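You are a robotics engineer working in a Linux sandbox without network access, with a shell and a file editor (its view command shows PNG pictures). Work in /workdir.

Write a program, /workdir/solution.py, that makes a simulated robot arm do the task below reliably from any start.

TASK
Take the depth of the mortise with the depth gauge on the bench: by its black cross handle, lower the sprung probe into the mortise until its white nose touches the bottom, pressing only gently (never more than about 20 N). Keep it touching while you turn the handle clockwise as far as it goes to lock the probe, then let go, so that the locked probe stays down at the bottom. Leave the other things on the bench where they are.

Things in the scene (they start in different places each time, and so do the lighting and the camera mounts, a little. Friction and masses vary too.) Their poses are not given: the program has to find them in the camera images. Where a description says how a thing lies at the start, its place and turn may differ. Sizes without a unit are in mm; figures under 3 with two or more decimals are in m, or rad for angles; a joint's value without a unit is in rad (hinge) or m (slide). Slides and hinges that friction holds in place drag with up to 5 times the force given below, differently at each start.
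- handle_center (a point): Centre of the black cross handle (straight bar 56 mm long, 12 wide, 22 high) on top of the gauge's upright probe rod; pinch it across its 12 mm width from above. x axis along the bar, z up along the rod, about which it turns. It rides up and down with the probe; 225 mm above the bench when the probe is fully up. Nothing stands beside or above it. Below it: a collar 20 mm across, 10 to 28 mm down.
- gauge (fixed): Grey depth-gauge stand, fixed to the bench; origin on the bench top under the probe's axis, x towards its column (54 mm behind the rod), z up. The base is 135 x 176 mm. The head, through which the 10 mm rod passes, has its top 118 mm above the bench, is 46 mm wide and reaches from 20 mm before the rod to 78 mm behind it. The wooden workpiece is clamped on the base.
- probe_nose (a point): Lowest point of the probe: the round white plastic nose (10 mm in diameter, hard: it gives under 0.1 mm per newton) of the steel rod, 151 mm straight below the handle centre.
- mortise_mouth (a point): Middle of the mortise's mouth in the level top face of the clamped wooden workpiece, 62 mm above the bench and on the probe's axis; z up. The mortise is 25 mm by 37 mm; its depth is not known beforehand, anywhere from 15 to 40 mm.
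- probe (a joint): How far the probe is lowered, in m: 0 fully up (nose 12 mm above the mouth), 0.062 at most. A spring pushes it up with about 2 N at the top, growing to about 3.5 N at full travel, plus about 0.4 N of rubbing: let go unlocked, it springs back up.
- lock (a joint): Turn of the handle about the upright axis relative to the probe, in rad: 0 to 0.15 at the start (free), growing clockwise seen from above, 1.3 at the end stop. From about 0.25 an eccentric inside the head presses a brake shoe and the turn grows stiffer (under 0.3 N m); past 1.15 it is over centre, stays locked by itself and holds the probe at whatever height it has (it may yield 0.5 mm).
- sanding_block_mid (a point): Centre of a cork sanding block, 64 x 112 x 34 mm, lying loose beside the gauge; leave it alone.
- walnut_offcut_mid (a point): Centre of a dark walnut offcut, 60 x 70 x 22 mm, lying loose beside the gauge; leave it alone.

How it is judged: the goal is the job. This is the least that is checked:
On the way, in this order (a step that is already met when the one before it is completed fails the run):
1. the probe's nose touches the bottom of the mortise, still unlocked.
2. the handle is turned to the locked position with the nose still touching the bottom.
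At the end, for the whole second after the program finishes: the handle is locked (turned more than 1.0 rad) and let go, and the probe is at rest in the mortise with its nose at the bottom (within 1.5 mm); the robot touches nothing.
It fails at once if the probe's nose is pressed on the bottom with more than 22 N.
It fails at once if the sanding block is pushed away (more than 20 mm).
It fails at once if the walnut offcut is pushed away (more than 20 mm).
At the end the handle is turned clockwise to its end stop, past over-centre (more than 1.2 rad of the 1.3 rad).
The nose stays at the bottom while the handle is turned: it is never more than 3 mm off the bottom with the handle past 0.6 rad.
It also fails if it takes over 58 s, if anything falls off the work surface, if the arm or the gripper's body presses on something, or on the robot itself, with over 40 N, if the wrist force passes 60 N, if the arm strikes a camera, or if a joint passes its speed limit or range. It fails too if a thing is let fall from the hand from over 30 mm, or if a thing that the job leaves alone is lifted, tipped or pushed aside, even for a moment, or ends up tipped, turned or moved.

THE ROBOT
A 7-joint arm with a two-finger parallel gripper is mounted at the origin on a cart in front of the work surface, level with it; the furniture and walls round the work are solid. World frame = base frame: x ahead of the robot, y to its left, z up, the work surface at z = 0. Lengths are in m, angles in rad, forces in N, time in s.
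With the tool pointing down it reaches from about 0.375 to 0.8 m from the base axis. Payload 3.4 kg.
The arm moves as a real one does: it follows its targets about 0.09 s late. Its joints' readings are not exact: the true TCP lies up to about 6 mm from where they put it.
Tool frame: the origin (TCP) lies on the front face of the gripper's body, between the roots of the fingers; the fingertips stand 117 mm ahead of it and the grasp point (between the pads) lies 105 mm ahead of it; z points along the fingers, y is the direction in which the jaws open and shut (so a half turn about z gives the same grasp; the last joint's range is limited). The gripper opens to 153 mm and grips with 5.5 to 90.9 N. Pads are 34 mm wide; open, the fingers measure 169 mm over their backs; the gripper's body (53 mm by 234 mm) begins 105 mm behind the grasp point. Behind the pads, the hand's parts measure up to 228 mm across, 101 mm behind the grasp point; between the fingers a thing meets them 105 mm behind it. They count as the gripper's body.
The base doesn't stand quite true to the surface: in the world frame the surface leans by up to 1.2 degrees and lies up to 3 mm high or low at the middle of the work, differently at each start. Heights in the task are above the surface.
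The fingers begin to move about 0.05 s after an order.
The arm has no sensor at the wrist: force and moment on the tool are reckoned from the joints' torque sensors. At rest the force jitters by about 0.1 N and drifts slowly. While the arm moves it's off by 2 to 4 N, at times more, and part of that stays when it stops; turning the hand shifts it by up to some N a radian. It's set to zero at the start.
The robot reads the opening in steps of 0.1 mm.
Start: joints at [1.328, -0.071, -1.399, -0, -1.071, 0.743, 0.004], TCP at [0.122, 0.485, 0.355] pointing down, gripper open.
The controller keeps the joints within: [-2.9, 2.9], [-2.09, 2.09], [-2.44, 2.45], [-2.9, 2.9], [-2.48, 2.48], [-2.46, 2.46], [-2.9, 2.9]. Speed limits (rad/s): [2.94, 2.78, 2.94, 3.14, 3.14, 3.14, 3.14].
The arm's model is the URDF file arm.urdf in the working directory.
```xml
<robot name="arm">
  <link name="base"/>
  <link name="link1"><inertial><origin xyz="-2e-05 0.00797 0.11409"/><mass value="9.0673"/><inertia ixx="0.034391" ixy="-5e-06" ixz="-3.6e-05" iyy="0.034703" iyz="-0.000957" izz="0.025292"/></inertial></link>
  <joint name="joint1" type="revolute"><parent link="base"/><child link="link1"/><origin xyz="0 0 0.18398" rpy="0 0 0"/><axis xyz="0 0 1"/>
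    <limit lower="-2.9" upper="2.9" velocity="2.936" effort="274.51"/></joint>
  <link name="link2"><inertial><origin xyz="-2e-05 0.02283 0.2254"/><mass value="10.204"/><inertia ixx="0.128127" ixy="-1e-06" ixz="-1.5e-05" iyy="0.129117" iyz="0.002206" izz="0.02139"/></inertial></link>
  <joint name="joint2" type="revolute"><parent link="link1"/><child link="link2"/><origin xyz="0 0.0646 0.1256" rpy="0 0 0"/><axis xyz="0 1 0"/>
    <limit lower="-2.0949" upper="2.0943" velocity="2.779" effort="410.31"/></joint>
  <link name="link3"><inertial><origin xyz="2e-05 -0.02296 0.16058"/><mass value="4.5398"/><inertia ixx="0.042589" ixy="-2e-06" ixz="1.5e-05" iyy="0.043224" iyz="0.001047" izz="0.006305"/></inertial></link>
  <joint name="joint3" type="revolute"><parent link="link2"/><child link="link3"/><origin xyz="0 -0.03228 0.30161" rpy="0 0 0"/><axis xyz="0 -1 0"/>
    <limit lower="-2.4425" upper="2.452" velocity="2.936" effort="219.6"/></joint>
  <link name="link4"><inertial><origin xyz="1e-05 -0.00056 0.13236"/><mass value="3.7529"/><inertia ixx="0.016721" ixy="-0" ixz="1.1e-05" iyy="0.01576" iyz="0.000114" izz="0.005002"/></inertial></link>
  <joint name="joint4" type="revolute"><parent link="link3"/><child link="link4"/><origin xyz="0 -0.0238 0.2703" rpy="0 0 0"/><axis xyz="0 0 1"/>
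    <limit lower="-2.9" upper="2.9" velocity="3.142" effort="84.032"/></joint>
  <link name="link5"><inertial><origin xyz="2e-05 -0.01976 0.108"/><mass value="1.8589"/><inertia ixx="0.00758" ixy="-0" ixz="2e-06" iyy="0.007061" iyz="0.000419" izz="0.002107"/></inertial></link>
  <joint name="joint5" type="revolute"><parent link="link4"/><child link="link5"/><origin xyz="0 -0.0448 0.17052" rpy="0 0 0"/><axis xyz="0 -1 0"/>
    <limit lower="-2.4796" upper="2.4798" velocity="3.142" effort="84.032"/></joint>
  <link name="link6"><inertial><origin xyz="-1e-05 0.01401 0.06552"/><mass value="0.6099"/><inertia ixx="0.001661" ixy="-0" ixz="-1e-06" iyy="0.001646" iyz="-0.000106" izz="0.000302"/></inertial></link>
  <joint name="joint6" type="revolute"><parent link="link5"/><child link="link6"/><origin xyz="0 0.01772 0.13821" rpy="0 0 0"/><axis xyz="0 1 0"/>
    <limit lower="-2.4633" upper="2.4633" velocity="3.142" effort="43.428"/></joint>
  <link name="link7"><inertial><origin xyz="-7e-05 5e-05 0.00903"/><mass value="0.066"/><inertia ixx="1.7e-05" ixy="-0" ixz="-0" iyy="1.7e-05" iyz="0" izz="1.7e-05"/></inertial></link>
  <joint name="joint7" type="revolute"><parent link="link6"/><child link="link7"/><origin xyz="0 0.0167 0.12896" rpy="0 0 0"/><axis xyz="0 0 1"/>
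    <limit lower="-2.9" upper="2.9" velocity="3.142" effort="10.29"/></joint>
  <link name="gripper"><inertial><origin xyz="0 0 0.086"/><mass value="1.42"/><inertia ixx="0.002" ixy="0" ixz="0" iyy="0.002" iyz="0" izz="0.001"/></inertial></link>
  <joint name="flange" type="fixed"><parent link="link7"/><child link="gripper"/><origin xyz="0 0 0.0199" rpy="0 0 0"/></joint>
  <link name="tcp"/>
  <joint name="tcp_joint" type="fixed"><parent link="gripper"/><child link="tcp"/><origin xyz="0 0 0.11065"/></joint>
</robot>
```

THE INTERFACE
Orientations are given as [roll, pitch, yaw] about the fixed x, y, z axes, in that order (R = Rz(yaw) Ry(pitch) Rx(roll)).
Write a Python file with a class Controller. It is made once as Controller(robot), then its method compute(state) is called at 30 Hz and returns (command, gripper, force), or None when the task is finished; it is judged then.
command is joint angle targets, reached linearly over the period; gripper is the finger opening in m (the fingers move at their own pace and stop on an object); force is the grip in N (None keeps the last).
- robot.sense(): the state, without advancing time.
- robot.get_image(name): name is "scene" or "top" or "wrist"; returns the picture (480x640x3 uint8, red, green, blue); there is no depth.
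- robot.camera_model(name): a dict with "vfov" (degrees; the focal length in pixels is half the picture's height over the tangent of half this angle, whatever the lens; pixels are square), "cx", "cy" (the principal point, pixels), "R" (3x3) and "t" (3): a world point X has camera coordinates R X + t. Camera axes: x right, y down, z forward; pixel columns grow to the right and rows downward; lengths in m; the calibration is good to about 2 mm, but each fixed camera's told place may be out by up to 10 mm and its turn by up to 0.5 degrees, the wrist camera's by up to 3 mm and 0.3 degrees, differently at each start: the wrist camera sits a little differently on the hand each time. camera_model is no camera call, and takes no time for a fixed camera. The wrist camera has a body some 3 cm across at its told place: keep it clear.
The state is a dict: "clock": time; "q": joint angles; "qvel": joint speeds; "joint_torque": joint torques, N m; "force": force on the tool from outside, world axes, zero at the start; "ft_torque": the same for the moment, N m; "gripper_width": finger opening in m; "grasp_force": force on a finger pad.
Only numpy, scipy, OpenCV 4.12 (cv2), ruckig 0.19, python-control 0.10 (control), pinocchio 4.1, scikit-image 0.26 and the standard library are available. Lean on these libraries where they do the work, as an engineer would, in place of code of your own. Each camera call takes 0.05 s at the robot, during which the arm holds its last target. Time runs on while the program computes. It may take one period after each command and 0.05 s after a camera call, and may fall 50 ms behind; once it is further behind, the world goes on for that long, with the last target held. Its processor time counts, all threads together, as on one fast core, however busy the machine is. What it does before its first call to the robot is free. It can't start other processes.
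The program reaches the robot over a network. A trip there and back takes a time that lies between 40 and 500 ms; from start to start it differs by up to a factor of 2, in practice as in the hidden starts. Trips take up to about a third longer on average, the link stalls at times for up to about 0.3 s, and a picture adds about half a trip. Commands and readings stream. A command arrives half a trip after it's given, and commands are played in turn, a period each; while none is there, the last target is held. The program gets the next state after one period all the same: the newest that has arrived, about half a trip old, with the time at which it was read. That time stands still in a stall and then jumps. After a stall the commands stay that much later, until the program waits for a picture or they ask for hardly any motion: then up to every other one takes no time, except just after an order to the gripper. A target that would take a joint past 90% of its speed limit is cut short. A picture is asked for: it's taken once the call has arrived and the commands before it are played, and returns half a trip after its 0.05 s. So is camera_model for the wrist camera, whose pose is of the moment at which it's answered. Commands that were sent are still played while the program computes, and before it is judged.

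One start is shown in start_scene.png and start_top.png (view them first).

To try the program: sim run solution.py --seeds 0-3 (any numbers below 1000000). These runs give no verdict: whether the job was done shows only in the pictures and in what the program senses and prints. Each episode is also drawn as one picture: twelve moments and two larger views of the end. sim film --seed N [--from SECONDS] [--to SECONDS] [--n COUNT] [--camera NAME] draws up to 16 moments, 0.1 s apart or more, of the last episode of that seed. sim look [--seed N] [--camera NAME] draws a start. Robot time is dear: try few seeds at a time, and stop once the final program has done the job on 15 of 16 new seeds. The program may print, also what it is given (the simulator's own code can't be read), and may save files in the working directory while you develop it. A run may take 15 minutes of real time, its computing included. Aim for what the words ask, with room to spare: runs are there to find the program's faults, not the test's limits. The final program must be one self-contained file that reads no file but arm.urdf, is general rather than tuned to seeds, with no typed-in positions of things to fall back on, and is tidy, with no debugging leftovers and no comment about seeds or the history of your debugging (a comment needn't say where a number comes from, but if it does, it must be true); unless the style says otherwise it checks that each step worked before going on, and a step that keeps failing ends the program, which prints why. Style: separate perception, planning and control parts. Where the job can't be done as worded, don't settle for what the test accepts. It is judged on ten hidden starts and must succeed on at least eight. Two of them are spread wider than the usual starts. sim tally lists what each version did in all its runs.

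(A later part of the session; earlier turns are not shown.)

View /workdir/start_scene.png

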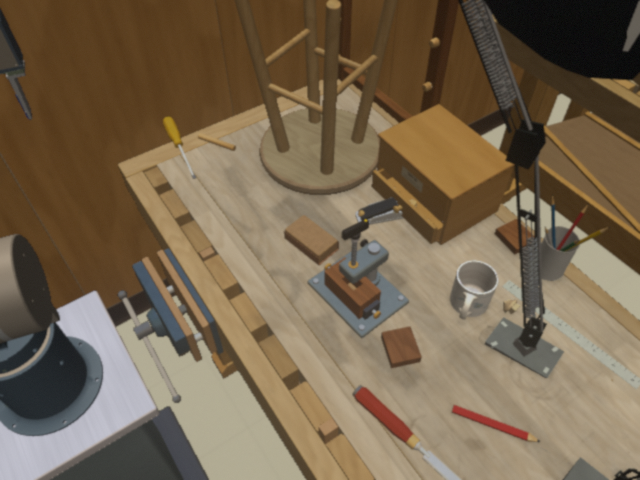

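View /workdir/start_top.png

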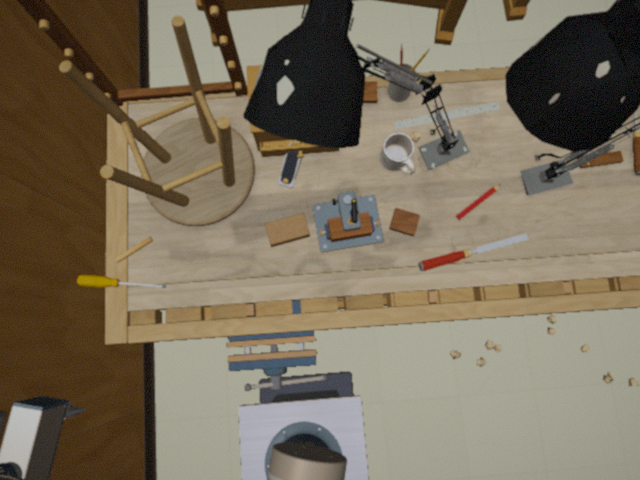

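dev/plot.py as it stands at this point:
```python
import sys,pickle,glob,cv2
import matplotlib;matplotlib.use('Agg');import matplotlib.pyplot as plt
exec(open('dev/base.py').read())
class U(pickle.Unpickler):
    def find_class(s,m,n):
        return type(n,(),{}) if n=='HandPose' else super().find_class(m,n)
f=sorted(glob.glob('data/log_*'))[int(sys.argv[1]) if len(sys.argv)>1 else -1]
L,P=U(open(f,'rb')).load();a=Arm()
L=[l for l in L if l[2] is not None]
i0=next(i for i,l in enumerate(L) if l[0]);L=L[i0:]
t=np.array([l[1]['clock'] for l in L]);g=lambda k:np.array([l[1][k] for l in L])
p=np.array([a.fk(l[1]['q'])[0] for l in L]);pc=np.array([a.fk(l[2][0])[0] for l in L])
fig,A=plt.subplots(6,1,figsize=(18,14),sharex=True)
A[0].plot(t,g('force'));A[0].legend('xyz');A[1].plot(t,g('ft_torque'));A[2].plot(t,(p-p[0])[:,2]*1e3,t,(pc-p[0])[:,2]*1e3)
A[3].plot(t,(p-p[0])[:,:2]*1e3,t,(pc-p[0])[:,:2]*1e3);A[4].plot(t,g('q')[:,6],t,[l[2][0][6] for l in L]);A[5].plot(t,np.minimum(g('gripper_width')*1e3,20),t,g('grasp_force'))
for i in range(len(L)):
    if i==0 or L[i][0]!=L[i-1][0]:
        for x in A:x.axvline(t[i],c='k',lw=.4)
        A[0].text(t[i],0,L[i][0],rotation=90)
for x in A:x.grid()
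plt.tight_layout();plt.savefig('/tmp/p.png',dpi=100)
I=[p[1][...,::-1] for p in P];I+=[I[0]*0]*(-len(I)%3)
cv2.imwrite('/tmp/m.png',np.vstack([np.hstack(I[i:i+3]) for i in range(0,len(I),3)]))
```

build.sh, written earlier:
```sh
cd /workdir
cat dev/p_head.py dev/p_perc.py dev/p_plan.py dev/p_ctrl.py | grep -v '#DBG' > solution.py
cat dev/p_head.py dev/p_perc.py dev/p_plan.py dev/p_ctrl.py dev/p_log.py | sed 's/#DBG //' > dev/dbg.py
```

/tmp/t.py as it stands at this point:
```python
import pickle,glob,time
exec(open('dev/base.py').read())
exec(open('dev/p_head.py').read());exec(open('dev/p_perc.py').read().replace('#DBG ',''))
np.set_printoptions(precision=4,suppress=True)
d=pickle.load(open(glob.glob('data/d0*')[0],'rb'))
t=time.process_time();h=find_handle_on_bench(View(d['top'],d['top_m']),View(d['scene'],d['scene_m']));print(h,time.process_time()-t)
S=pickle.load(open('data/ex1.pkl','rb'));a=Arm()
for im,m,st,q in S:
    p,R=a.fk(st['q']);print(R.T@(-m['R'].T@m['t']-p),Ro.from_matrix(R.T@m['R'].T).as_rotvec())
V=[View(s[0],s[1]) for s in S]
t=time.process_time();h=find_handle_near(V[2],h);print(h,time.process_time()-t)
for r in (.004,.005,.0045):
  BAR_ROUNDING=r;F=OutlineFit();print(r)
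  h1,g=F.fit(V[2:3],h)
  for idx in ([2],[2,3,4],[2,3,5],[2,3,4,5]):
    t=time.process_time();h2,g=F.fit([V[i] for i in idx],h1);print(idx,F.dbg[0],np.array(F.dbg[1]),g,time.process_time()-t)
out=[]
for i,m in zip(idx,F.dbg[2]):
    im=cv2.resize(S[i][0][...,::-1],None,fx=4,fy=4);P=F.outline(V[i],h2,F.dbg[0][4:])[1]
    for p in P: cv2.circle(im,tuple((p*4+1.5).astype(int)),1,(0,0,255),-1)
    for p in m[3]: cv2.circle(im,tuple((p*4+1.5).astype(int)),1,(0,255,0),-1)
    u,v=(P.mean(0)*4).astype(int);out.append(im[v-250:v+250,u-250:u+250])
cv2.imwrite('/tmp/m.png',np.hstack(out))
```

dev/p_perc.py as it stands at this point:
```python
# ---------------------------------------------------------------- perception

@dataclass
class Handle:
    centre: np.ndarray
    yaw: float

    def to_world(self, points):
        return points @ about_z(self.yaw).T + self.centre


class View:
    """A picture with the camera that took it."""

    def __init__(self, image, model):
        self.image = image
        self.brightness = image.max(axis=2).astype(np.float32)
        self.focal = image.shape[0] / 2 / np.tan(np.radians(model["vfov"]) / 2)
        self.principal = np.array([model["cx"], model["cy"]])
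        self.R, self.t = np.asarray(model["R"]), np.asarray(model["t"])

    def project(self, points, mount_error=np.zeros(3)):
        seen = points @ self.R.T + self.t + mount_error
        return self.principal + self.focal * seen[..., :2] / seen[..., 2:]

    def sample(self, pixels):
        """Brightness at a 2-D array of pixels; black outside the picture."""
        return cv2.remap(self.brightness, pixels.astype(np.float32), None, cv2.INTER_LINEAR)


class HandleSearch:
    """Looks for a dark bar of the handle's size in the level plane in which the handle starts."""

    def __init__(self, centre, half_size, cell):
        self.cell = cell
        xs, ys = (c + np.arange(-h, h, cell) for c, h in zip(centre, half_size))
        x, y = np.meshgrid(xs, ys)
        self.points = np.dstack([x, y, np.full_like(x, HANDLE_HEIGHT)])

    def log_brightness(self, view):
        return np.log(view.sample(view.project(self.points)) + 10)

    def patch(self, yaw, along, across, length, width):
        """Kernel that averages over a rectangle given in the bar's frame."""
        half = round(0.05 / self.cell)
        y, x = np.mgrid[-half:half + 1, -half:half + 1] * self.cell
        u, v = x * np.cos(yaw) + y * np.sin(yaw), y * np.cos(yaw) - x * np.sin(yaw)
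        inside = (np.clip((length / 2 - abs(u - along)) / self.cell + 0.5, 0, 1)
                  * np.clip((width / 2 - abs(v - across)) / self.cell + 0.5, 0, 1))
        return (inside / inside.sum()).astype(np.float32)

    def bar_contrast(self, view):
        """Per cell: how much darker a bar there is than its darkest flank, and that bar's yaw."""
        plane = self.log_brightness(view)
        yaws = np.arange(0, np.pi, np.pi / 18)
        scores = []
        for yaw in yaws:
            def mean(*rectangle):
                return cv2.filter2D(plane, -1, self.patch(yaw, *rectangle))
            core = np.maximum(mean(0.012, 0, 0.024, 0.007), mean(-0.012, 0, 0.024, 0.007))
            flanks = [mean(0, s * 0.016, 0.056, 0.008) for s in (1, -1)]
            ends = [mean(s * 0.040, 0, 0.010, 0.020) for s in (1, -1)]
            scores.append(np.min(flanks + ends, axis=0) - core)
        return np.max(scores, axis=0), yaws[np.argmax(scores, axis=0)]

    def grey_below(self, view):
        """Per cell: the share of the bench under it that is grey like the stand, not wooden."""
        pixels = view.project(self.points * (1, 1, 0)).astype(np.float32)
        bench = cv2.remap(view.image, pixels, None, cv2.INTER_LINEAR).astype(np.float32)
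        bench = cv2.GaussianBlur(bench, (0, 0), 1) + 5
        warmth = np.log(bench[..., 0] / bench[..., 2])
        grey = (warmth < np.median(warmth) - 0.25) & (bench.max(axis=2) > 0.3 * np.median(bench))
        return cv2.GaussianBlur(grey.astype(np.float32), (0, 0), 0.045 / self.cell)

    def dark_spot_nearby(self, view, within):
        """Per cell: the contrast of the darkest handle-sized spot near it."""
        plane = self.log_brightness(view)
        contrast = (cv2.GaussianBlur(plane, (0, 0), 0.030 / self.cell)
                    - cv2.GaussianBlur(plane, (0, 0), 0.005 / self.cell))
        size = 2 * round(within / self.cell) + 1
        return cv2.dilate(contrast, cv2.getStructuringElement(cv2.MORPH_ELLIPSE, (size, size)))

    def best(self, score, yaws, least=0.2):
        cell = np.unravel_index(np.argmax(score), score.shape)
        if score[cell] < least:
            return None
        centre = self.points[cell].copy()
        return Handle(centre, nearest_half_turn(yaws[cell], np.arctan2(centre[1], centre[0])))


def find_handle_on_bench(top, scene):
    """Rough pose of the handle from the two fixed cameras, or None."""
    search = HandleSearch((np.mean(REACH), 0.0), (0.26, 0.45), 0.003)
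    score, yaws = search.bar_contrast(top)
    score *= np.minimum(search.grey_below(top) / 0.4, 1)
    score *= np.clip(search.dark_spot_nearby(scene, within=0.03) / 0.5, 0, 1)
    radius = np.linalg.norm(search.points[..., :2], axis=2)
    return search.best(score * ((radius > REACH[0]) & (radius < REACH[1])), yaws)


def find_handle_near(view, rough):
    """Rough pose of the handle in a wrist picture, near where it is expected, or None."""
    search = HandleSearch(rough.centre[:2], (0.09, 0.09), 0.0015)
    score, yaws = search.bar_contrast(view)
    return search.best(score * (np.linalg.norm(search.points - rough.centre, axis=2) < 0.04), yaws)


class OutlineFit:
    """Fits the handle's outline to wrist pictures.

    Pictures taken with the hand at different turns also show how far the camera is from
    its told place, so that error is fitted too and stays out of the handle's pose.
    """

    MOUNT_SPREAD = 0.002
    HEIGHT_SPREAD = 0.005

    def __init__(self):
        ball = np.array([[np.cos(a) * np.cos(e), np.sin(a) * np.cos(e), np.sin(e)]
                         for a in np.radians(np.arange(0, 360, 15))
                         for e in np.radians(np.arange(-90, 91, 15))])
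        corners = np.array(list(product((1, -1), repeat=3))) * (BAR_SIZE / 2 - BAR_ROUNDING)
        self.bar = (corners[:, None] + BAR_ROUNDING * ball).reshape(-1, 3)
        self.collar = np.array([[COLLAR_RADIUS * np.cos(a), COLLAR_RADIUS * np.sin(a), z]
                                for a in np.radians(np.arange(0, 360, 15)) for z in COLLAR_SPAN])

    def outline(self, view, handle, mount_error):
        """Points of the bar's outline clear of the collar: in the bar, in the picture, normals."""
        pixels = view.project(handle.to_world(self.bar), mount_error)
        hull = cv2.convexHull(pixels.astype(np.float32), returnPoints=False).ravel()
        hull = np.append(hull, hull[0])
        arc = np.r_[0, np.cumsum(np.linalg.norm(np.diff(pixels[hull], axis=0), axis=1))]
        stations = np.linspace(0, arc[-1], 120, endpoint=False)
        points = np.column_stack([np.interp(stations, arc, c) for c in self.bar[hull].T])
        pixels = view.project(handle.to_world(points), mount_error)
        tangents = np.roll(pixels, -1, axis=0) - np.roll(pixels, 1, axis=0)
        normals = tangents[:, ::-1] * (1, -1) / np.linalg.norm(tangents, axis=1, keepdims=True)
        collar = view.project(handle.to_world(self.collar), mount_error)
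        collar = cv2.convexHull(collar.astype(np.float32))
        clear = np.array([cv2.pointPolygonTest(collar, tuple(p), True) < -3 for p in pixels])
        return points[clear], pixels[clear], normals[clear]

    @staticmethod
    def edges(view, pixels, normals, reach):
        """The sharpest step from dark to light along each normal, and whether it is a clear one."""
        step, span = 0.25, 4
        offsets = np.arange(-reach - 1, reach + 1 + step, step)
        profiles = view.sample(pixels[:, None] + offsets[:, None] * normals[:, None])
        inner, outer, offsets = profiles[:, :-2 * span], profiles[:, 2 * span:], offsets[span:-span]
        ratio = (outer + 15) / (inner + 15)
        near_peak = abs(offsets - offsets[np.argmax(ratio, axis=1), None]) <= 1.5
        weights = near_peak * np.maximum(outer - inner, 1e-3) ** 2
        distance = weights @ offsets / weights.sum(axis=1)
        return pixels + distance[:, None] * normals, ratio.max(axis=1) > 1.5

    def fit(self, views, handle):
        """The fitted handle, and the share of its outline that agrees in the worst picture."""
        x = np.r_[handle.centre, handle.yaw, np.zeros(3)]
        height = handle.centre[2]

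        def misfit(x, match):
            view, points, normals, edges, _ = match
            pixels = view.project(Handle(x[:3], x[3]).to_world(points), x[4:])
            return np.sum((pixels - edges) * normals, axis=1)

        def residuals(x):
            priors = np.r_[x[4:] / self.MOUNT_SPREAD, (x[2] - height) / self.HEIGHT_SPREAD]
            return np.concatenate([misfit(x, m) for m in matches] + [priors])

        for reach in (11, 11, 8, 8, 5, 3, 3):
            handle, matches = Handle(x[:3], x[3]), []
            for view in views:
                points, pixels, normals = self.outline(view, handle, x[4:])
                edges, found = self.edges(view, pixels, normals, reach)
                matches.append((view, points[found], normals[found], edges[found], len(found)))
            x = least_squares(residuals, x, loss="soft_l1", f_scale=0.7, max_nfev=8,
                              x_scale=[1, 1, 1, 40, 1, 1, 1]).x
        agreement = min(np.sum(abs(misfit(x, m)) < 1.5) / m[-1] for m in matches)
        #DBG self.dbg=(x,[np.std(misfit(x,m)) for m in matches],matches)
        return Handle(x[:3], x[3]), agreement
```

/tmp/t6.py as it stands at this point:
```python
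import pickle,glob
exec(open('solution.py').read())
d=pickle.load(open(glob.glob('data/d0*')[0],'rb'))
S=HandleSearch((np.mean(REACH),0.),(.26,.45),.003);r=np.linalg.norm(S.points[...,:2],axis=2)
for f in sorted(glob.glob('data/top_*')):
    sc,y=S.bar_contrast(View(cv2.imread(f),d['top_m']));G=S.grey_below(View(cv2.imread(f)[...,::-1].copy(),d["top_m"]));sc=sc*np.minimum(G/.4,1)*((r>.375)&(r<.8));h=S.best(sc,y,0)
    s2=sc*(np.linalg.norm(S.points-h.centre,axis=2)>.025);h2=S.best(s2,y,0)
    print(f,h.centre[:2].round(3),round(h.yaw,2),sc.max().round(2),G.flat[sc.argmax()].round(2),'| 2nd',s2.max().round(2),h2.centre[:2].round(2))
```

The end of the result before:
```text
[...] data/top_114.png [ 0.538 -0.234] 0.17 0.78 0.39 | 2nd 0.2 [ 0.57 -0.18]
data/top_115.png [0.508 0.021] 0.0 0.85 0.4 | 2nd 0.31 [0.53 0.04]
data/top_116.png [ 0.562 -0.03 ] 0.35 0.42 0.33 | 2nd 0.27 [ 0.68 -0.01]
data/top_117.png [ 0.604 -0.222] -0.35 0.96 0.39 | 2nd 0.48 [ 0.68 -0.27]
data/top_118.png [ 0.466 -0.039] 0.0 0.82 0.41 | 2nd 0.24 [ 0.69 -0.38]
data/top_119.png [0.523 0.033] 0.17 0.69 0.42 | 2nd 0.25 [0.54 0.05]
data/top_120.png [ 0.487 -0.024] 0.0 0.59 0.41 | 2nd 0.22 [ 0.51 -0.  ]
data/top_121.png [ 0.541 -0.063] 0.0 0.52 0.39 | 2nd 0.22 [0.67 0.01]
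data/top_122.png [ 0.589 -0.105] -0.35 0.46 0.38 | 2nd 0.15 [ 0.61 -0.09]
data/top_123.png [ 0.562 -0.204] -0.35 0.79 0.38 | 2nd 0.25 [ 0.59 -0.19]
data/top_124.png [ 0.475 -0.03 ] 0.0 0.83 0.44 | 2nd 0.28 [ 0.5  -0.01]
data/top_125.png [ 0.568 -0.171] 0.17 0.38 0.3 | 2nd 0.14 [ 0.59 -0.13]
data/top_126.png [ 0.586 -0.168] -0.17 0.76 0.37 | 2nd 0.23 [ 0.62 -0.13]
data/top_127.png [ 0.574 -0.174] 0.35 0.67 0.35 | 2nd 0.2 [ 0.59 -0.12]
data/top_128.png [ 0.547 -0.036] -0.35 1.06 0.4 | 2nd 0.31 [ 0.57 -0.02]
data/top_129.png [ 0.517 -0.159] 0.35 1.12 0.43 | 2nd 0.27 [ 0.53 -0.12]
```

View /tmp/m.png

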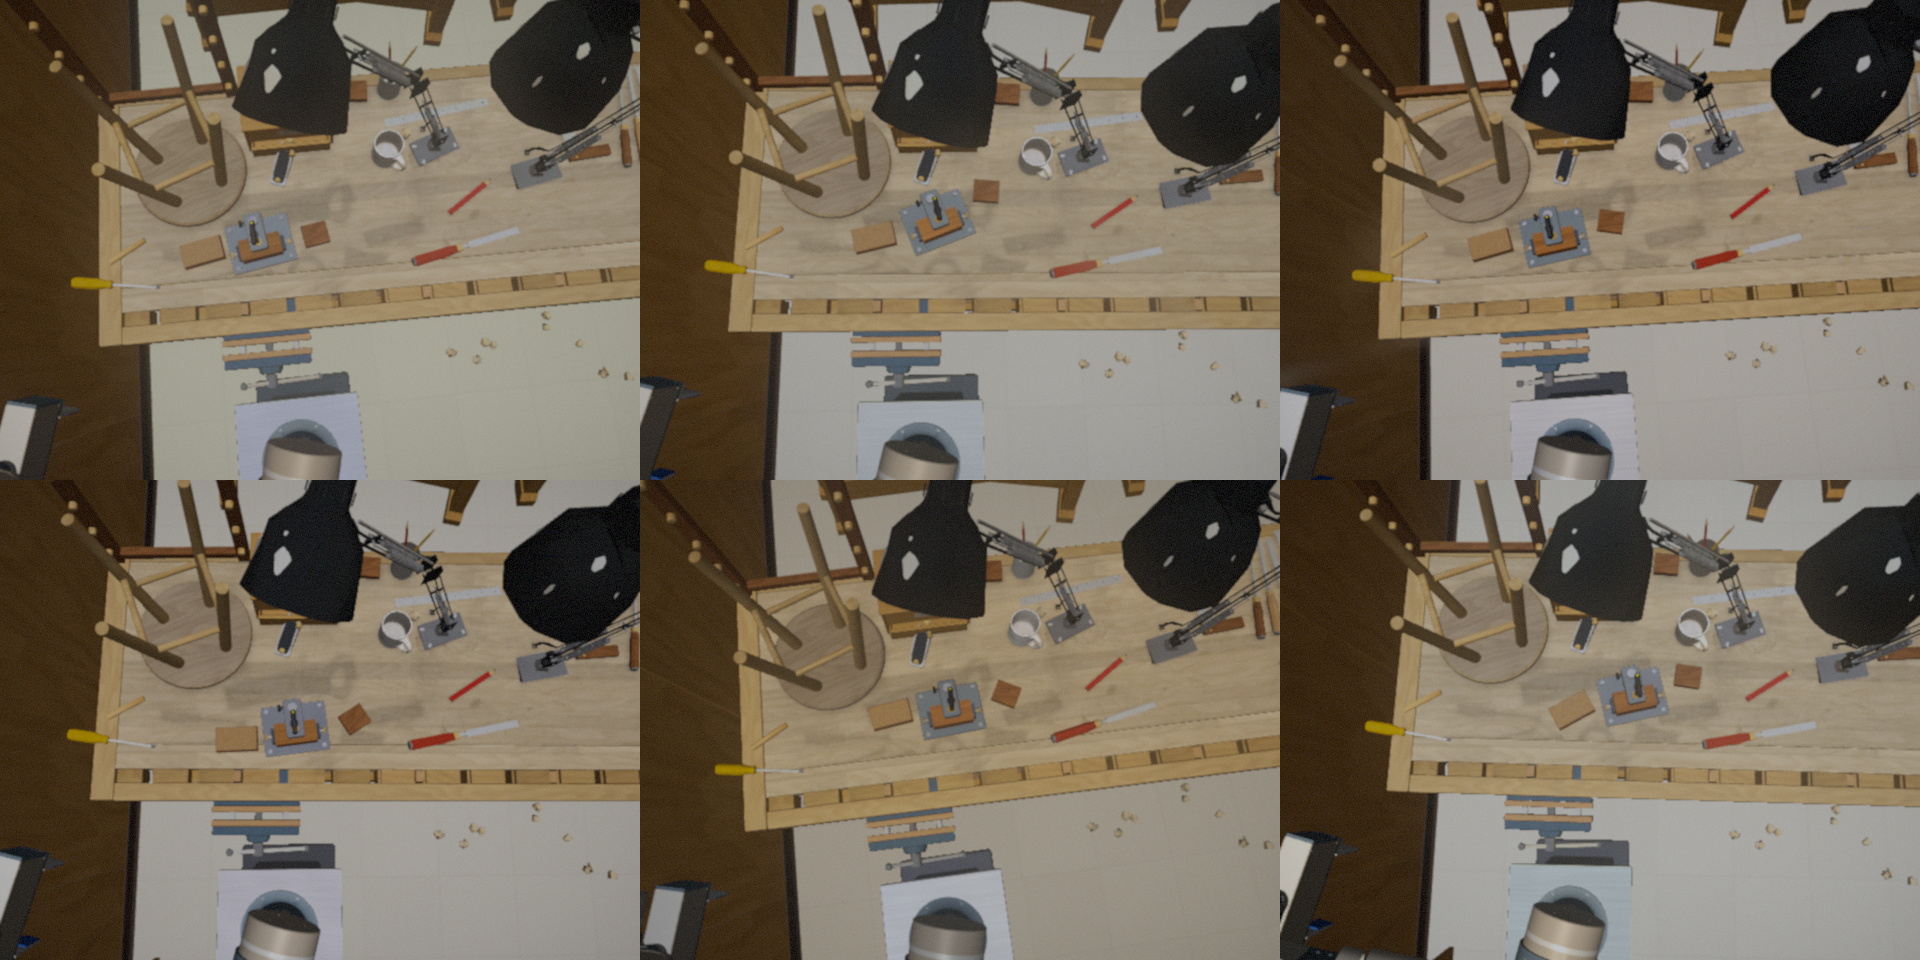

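```bash
cd /workdir; python - <<'E'
s=open('dev/p_perc.py').read()
a=s.index("    def grey_below");b=s.index("    def dark_spot_nearby")
s=s[:a]+'''    def stand_below(self, view):
        """Per cell, 0 to 1: whether a grey stand holding a red-brown workpiece is under it."""
        pixels = view.project(self.points * (1, 1, 0)).astype(np.float32)
        bench = cv2.remap(view.image, pixels, None, cv2.INTER_LINEAR).astype(np.float32)
        bench = cv2.GaussianBlur(bench, (0, 0), 1) + 5
        warmth = np.log(bench[..., 0] / bench[..., 2])
        warmth -= np.median(warmth)
        lit = bench.max(axis=2) > 0.3 * np.median(bench)

        def share(mask, enough):
            nearby = cv2.GaussianBlur((mask & lit).astype(np.float32), (0, 0), 0.045 / self.cell)
            return np.minimum(nearby / enough, 1)

        return share(warmth < -0.25, 0.33) ** 2 * share(warmth > 0.2, 0.1)

'''+s[b:]
s=s.replace("np.minimum(search.grey_below(top) / 0.4, 1)","search.stand_below(top)").replace("least=0.2","least=0.12")
open('dev/p_perc.py','w').write(s)
E
sh dev/build.sh; sed -i 's/grey_below/stand_below/; s/np.minimum(G\/.4,1)/G/; s/>.025/>.06/' /tmp/t6.py; python /tmp/t6.py;  sim run dev/dbg.py --seeds 100,116,125; python dev/plot.py
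```

View /tmp/p.png

View /tmp/m.png

```text
data/top_100.png [0.508 0.069] 0.0 0.43 0.99 | 2nd 0.11 [0.57 0.13]
data/top_101.png [0.481 0.015] 0.0 0.83 1.0 | 2nd 0.21 [ 0.46 -0.04]
data/top_102.png [ 0.511 -0.126] -0.35 0.58 1.0 | 2nd 0.13 [ 0.47 -0.17]
data/top_103.png [ 0.517 -0.123] 0.17 0.81 1.0 | 2nd 0.2 [ 0.47 -0.07]
data/top_104.png [ 0.508 -0.027] -0.52 1.05 1.0 | 2nd 0.23 [ 0.46 -0.08]
data/top_105.png [0.511 0.018] -0.17 0.86 1.0 | 2nd 0.16 [ 0.48 -0.04]
data/top_106.png [ 0.541 -0.081] 0.0 0.91 1.0 | 2nd 0.18 [ 0.5  -0.03]
data/top_107.png [ 0.535 -0.138] 0.0 0.81 1.0 | 2nd 0.18 [ 0.5  -0.08]
data/top_108.png [ 0.568 -0.126] -0.17 0.73 1.0 | 2nd 0.17 [ 0.5  -0.09]
data/top_109.png [0.508 0.009] -0.35 0.7 1.0 | 2nd 0.24 [ 0.47 -0.05]
data/top_110.png [ 0.52  -0.066] -0.17 0.98 1.0 | 2nd 0.17 [ 0.49 -0.01]
data/top_111.png [ 0.541 -0.195] 0.0 1.09 1.0 | 2nd 0.2 [ 0.5  -0.13]
data/top_112.png [ 0.496 -0.099] -0.17 0.84 1.0 | 2nd 0.17 [ 0.47 -0.04]
data/top_113.png [ 0.502 -0.111] 0.0 0.6 1.0 | 2nd 0.18 [ 0.47 -0.05]
data/top_114.png [ 0.538 -0.234] 0.17 0.79 1.0 | 2nd 0.15 [ 0.5  -0.16]
data/top_115.png [0.508 0.021] 0.0 0.85 1.0 | 2nd 0.16 [ 0.49 -0.04]
data/top_116.png [ 0.562 -0.03 ] 0.35 0.51 0.99 | 2nd 0.11 [ 0.66 -0.  ]
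data/top_117.png [ 0.604 -0.222] -0.35 0.99 1.0 | 2nd 0.39 [ 0.68 -0.27]
data/top_118.png [ 0.466 -0.039] 0.0 0.82 1.0 | 2nd 0.16 [ 0.44 -0.1 ]
data/top_119.png [0.523 0.033] 0.17 0.69 1.0 | 2nd 0.16 [ 0.5  -0.03]
data/top_120.png [ 0.487 -0.024] 0.0 0.59 1.0 | 2nd 0.16 [0.45 0.02]
data/top_121.png [ 0.541 -0.063] 0.0 0.53 1.0 | 2nd 0.09 [ 0.5  -0.01]
data/top_122.png [ 0.589 -0.105] -0.35 0.49 1.0 | 2nd 0.09 [ 0.53 -0.15]
data/top_123.png [ 0.562 -0.204] -0.35 0.83 1.0 | 2nd 0.14 [ 0.54 -0.14]
data/top_124.png [ 0.475 -0.03 ] 0.0 0.83 1.0 | 2nd 0.18 [ 0.45 -0.09]
data/top_125.png [ 0.568 -0.171] 0.17 0.42 0.84 | 2nd 0.08 [ 0.53 -0.11]
data/top_126.png [ 0.586 -0.168] -0.17 0.81 1.0 | 2nd 0.14 [ 0.55 -0.1 ]
data/top_127.png [ 0.571 -0.174] 0.35 0.76 1.0 | 2nd 0.13 [ 0.6  -0.12]
data/top_128.png [ 0.547 -0.036] -0.35 1.07 1.0 | 2nd 0.14 [ 0.51 -0.09]
data/top_129.png [ 0.517 -0.159] 0.35 1.12 1.0 | 2nd 0.28 [ 0.47 -0.1 ]
seed 100: ran (32.28 s, 0.44 s of it while the program computed)
  peaks (forces smoothed over 0.04 s; joint_speed as a share of its limit): {'wrist_N': 15.49, 'joint_speed': 0.37}
  printed:
    Handle(centre=array([0.5495, 0.039 , 0.225 ]), yaw=np.float64(-0.1745329251994332))
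    fit 1 [543.6, 55.6, 221.2, 21.2, 0.0, -0.1, 0.4] [0.17] 1.0
    fit 2 [545.4, 55.5, 220.9, 22.4, -0.1, 1.8, 0.3] [0.7  0.61] 0.92
    press 6.1 free 5.8 t 24.375
    stop 1.172 drag 0.22 t 28.475
    fit 1 [544.1, 57.1, 172.4, -1145.8, 0.0, 0.0, -0.1] [0.29] 0.96
    turned 1.168 dz 0.8
    Probe locked at the bottom; the mortise is about 36.9 mm deep.
seed 116: ran (32.64 s, 0.59 s of it while the program computed)
  peaks (forces smoothed over 0.04 s; joint_speed as a share of its limit): {'wrist_N': 16.33, 'joint_speed': 0.38}
  printed:
    Handle(centre=array([ 0.5945, -0.045 ,  0.225 ]), yaw=np.float64(0.17453292519943298))
    fit 1 [590.8, -53.8, 223.1, 247.2, 0.0, -0.1, 0.3] [1.03] 0.6
    fit 1 [597.9, -52.0, 223.3, 245.6, 0.0, -0.1, 0.2] [0.14] 1.0
    fit 2 [595.5, -53.5, 223.4, 245.2, -1.5, -2.5, -0.3] [0.18 0.34] 0.99
    press 6.2 free 5.4 t 24.3583
    stop 1.183 drag 0.03 t 28.6333
    fit 1 [598.4, -54.5, 178.9, -939.1, 0.0, 0.0, -0.0] [0.16] 1.0
    turned 1.184 dz 0.3
    Probe locked at the bottom; the mortise is about 32.7 mm deep.
seed 125: ran (29.08 s, 0.43 s of it while the program computed)
  peaks (forces smoothed over 0.04 s; joint_speed as a share of its limit): {'wrist_N': 15.38, 'joint_speed': 0.37}
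  printed:
    Handle(centre=array([ 0.5705, -0.165 ,  0.225 ]), yaw=np.float64(0.17453292519943298))
    fit 1 [577.8, -162.0, 220.5, 171.1, 0.0, -0.1, 0.5] [0.14] 1.0
    fit 2 [577.8, -160.8, 220.5, 170.0, 1.0, 0.1, 0.0] [0.18 0.29] 0.99
    press 6.5 free 4.2 t 20.225
    stop 1.238 drag 0.11 t 25.025
    fit 1 [577.2, -160.9, 183.0, -1064.3, 0.0, 0.0, -0.1] [0.38] 0.99
    turned 1.234 dz 0.6
    Probe locked at the bottom; the mortise is about 25.6 mm deep.
seed 100 drawn, picture: /workdir/pics/film_10_100.png
seed 116 drawn, picture: /workdir/pics/film_10_116.png
seed 125 drawn, picture: /workdir/pics/film_10_125.png
3 run
```

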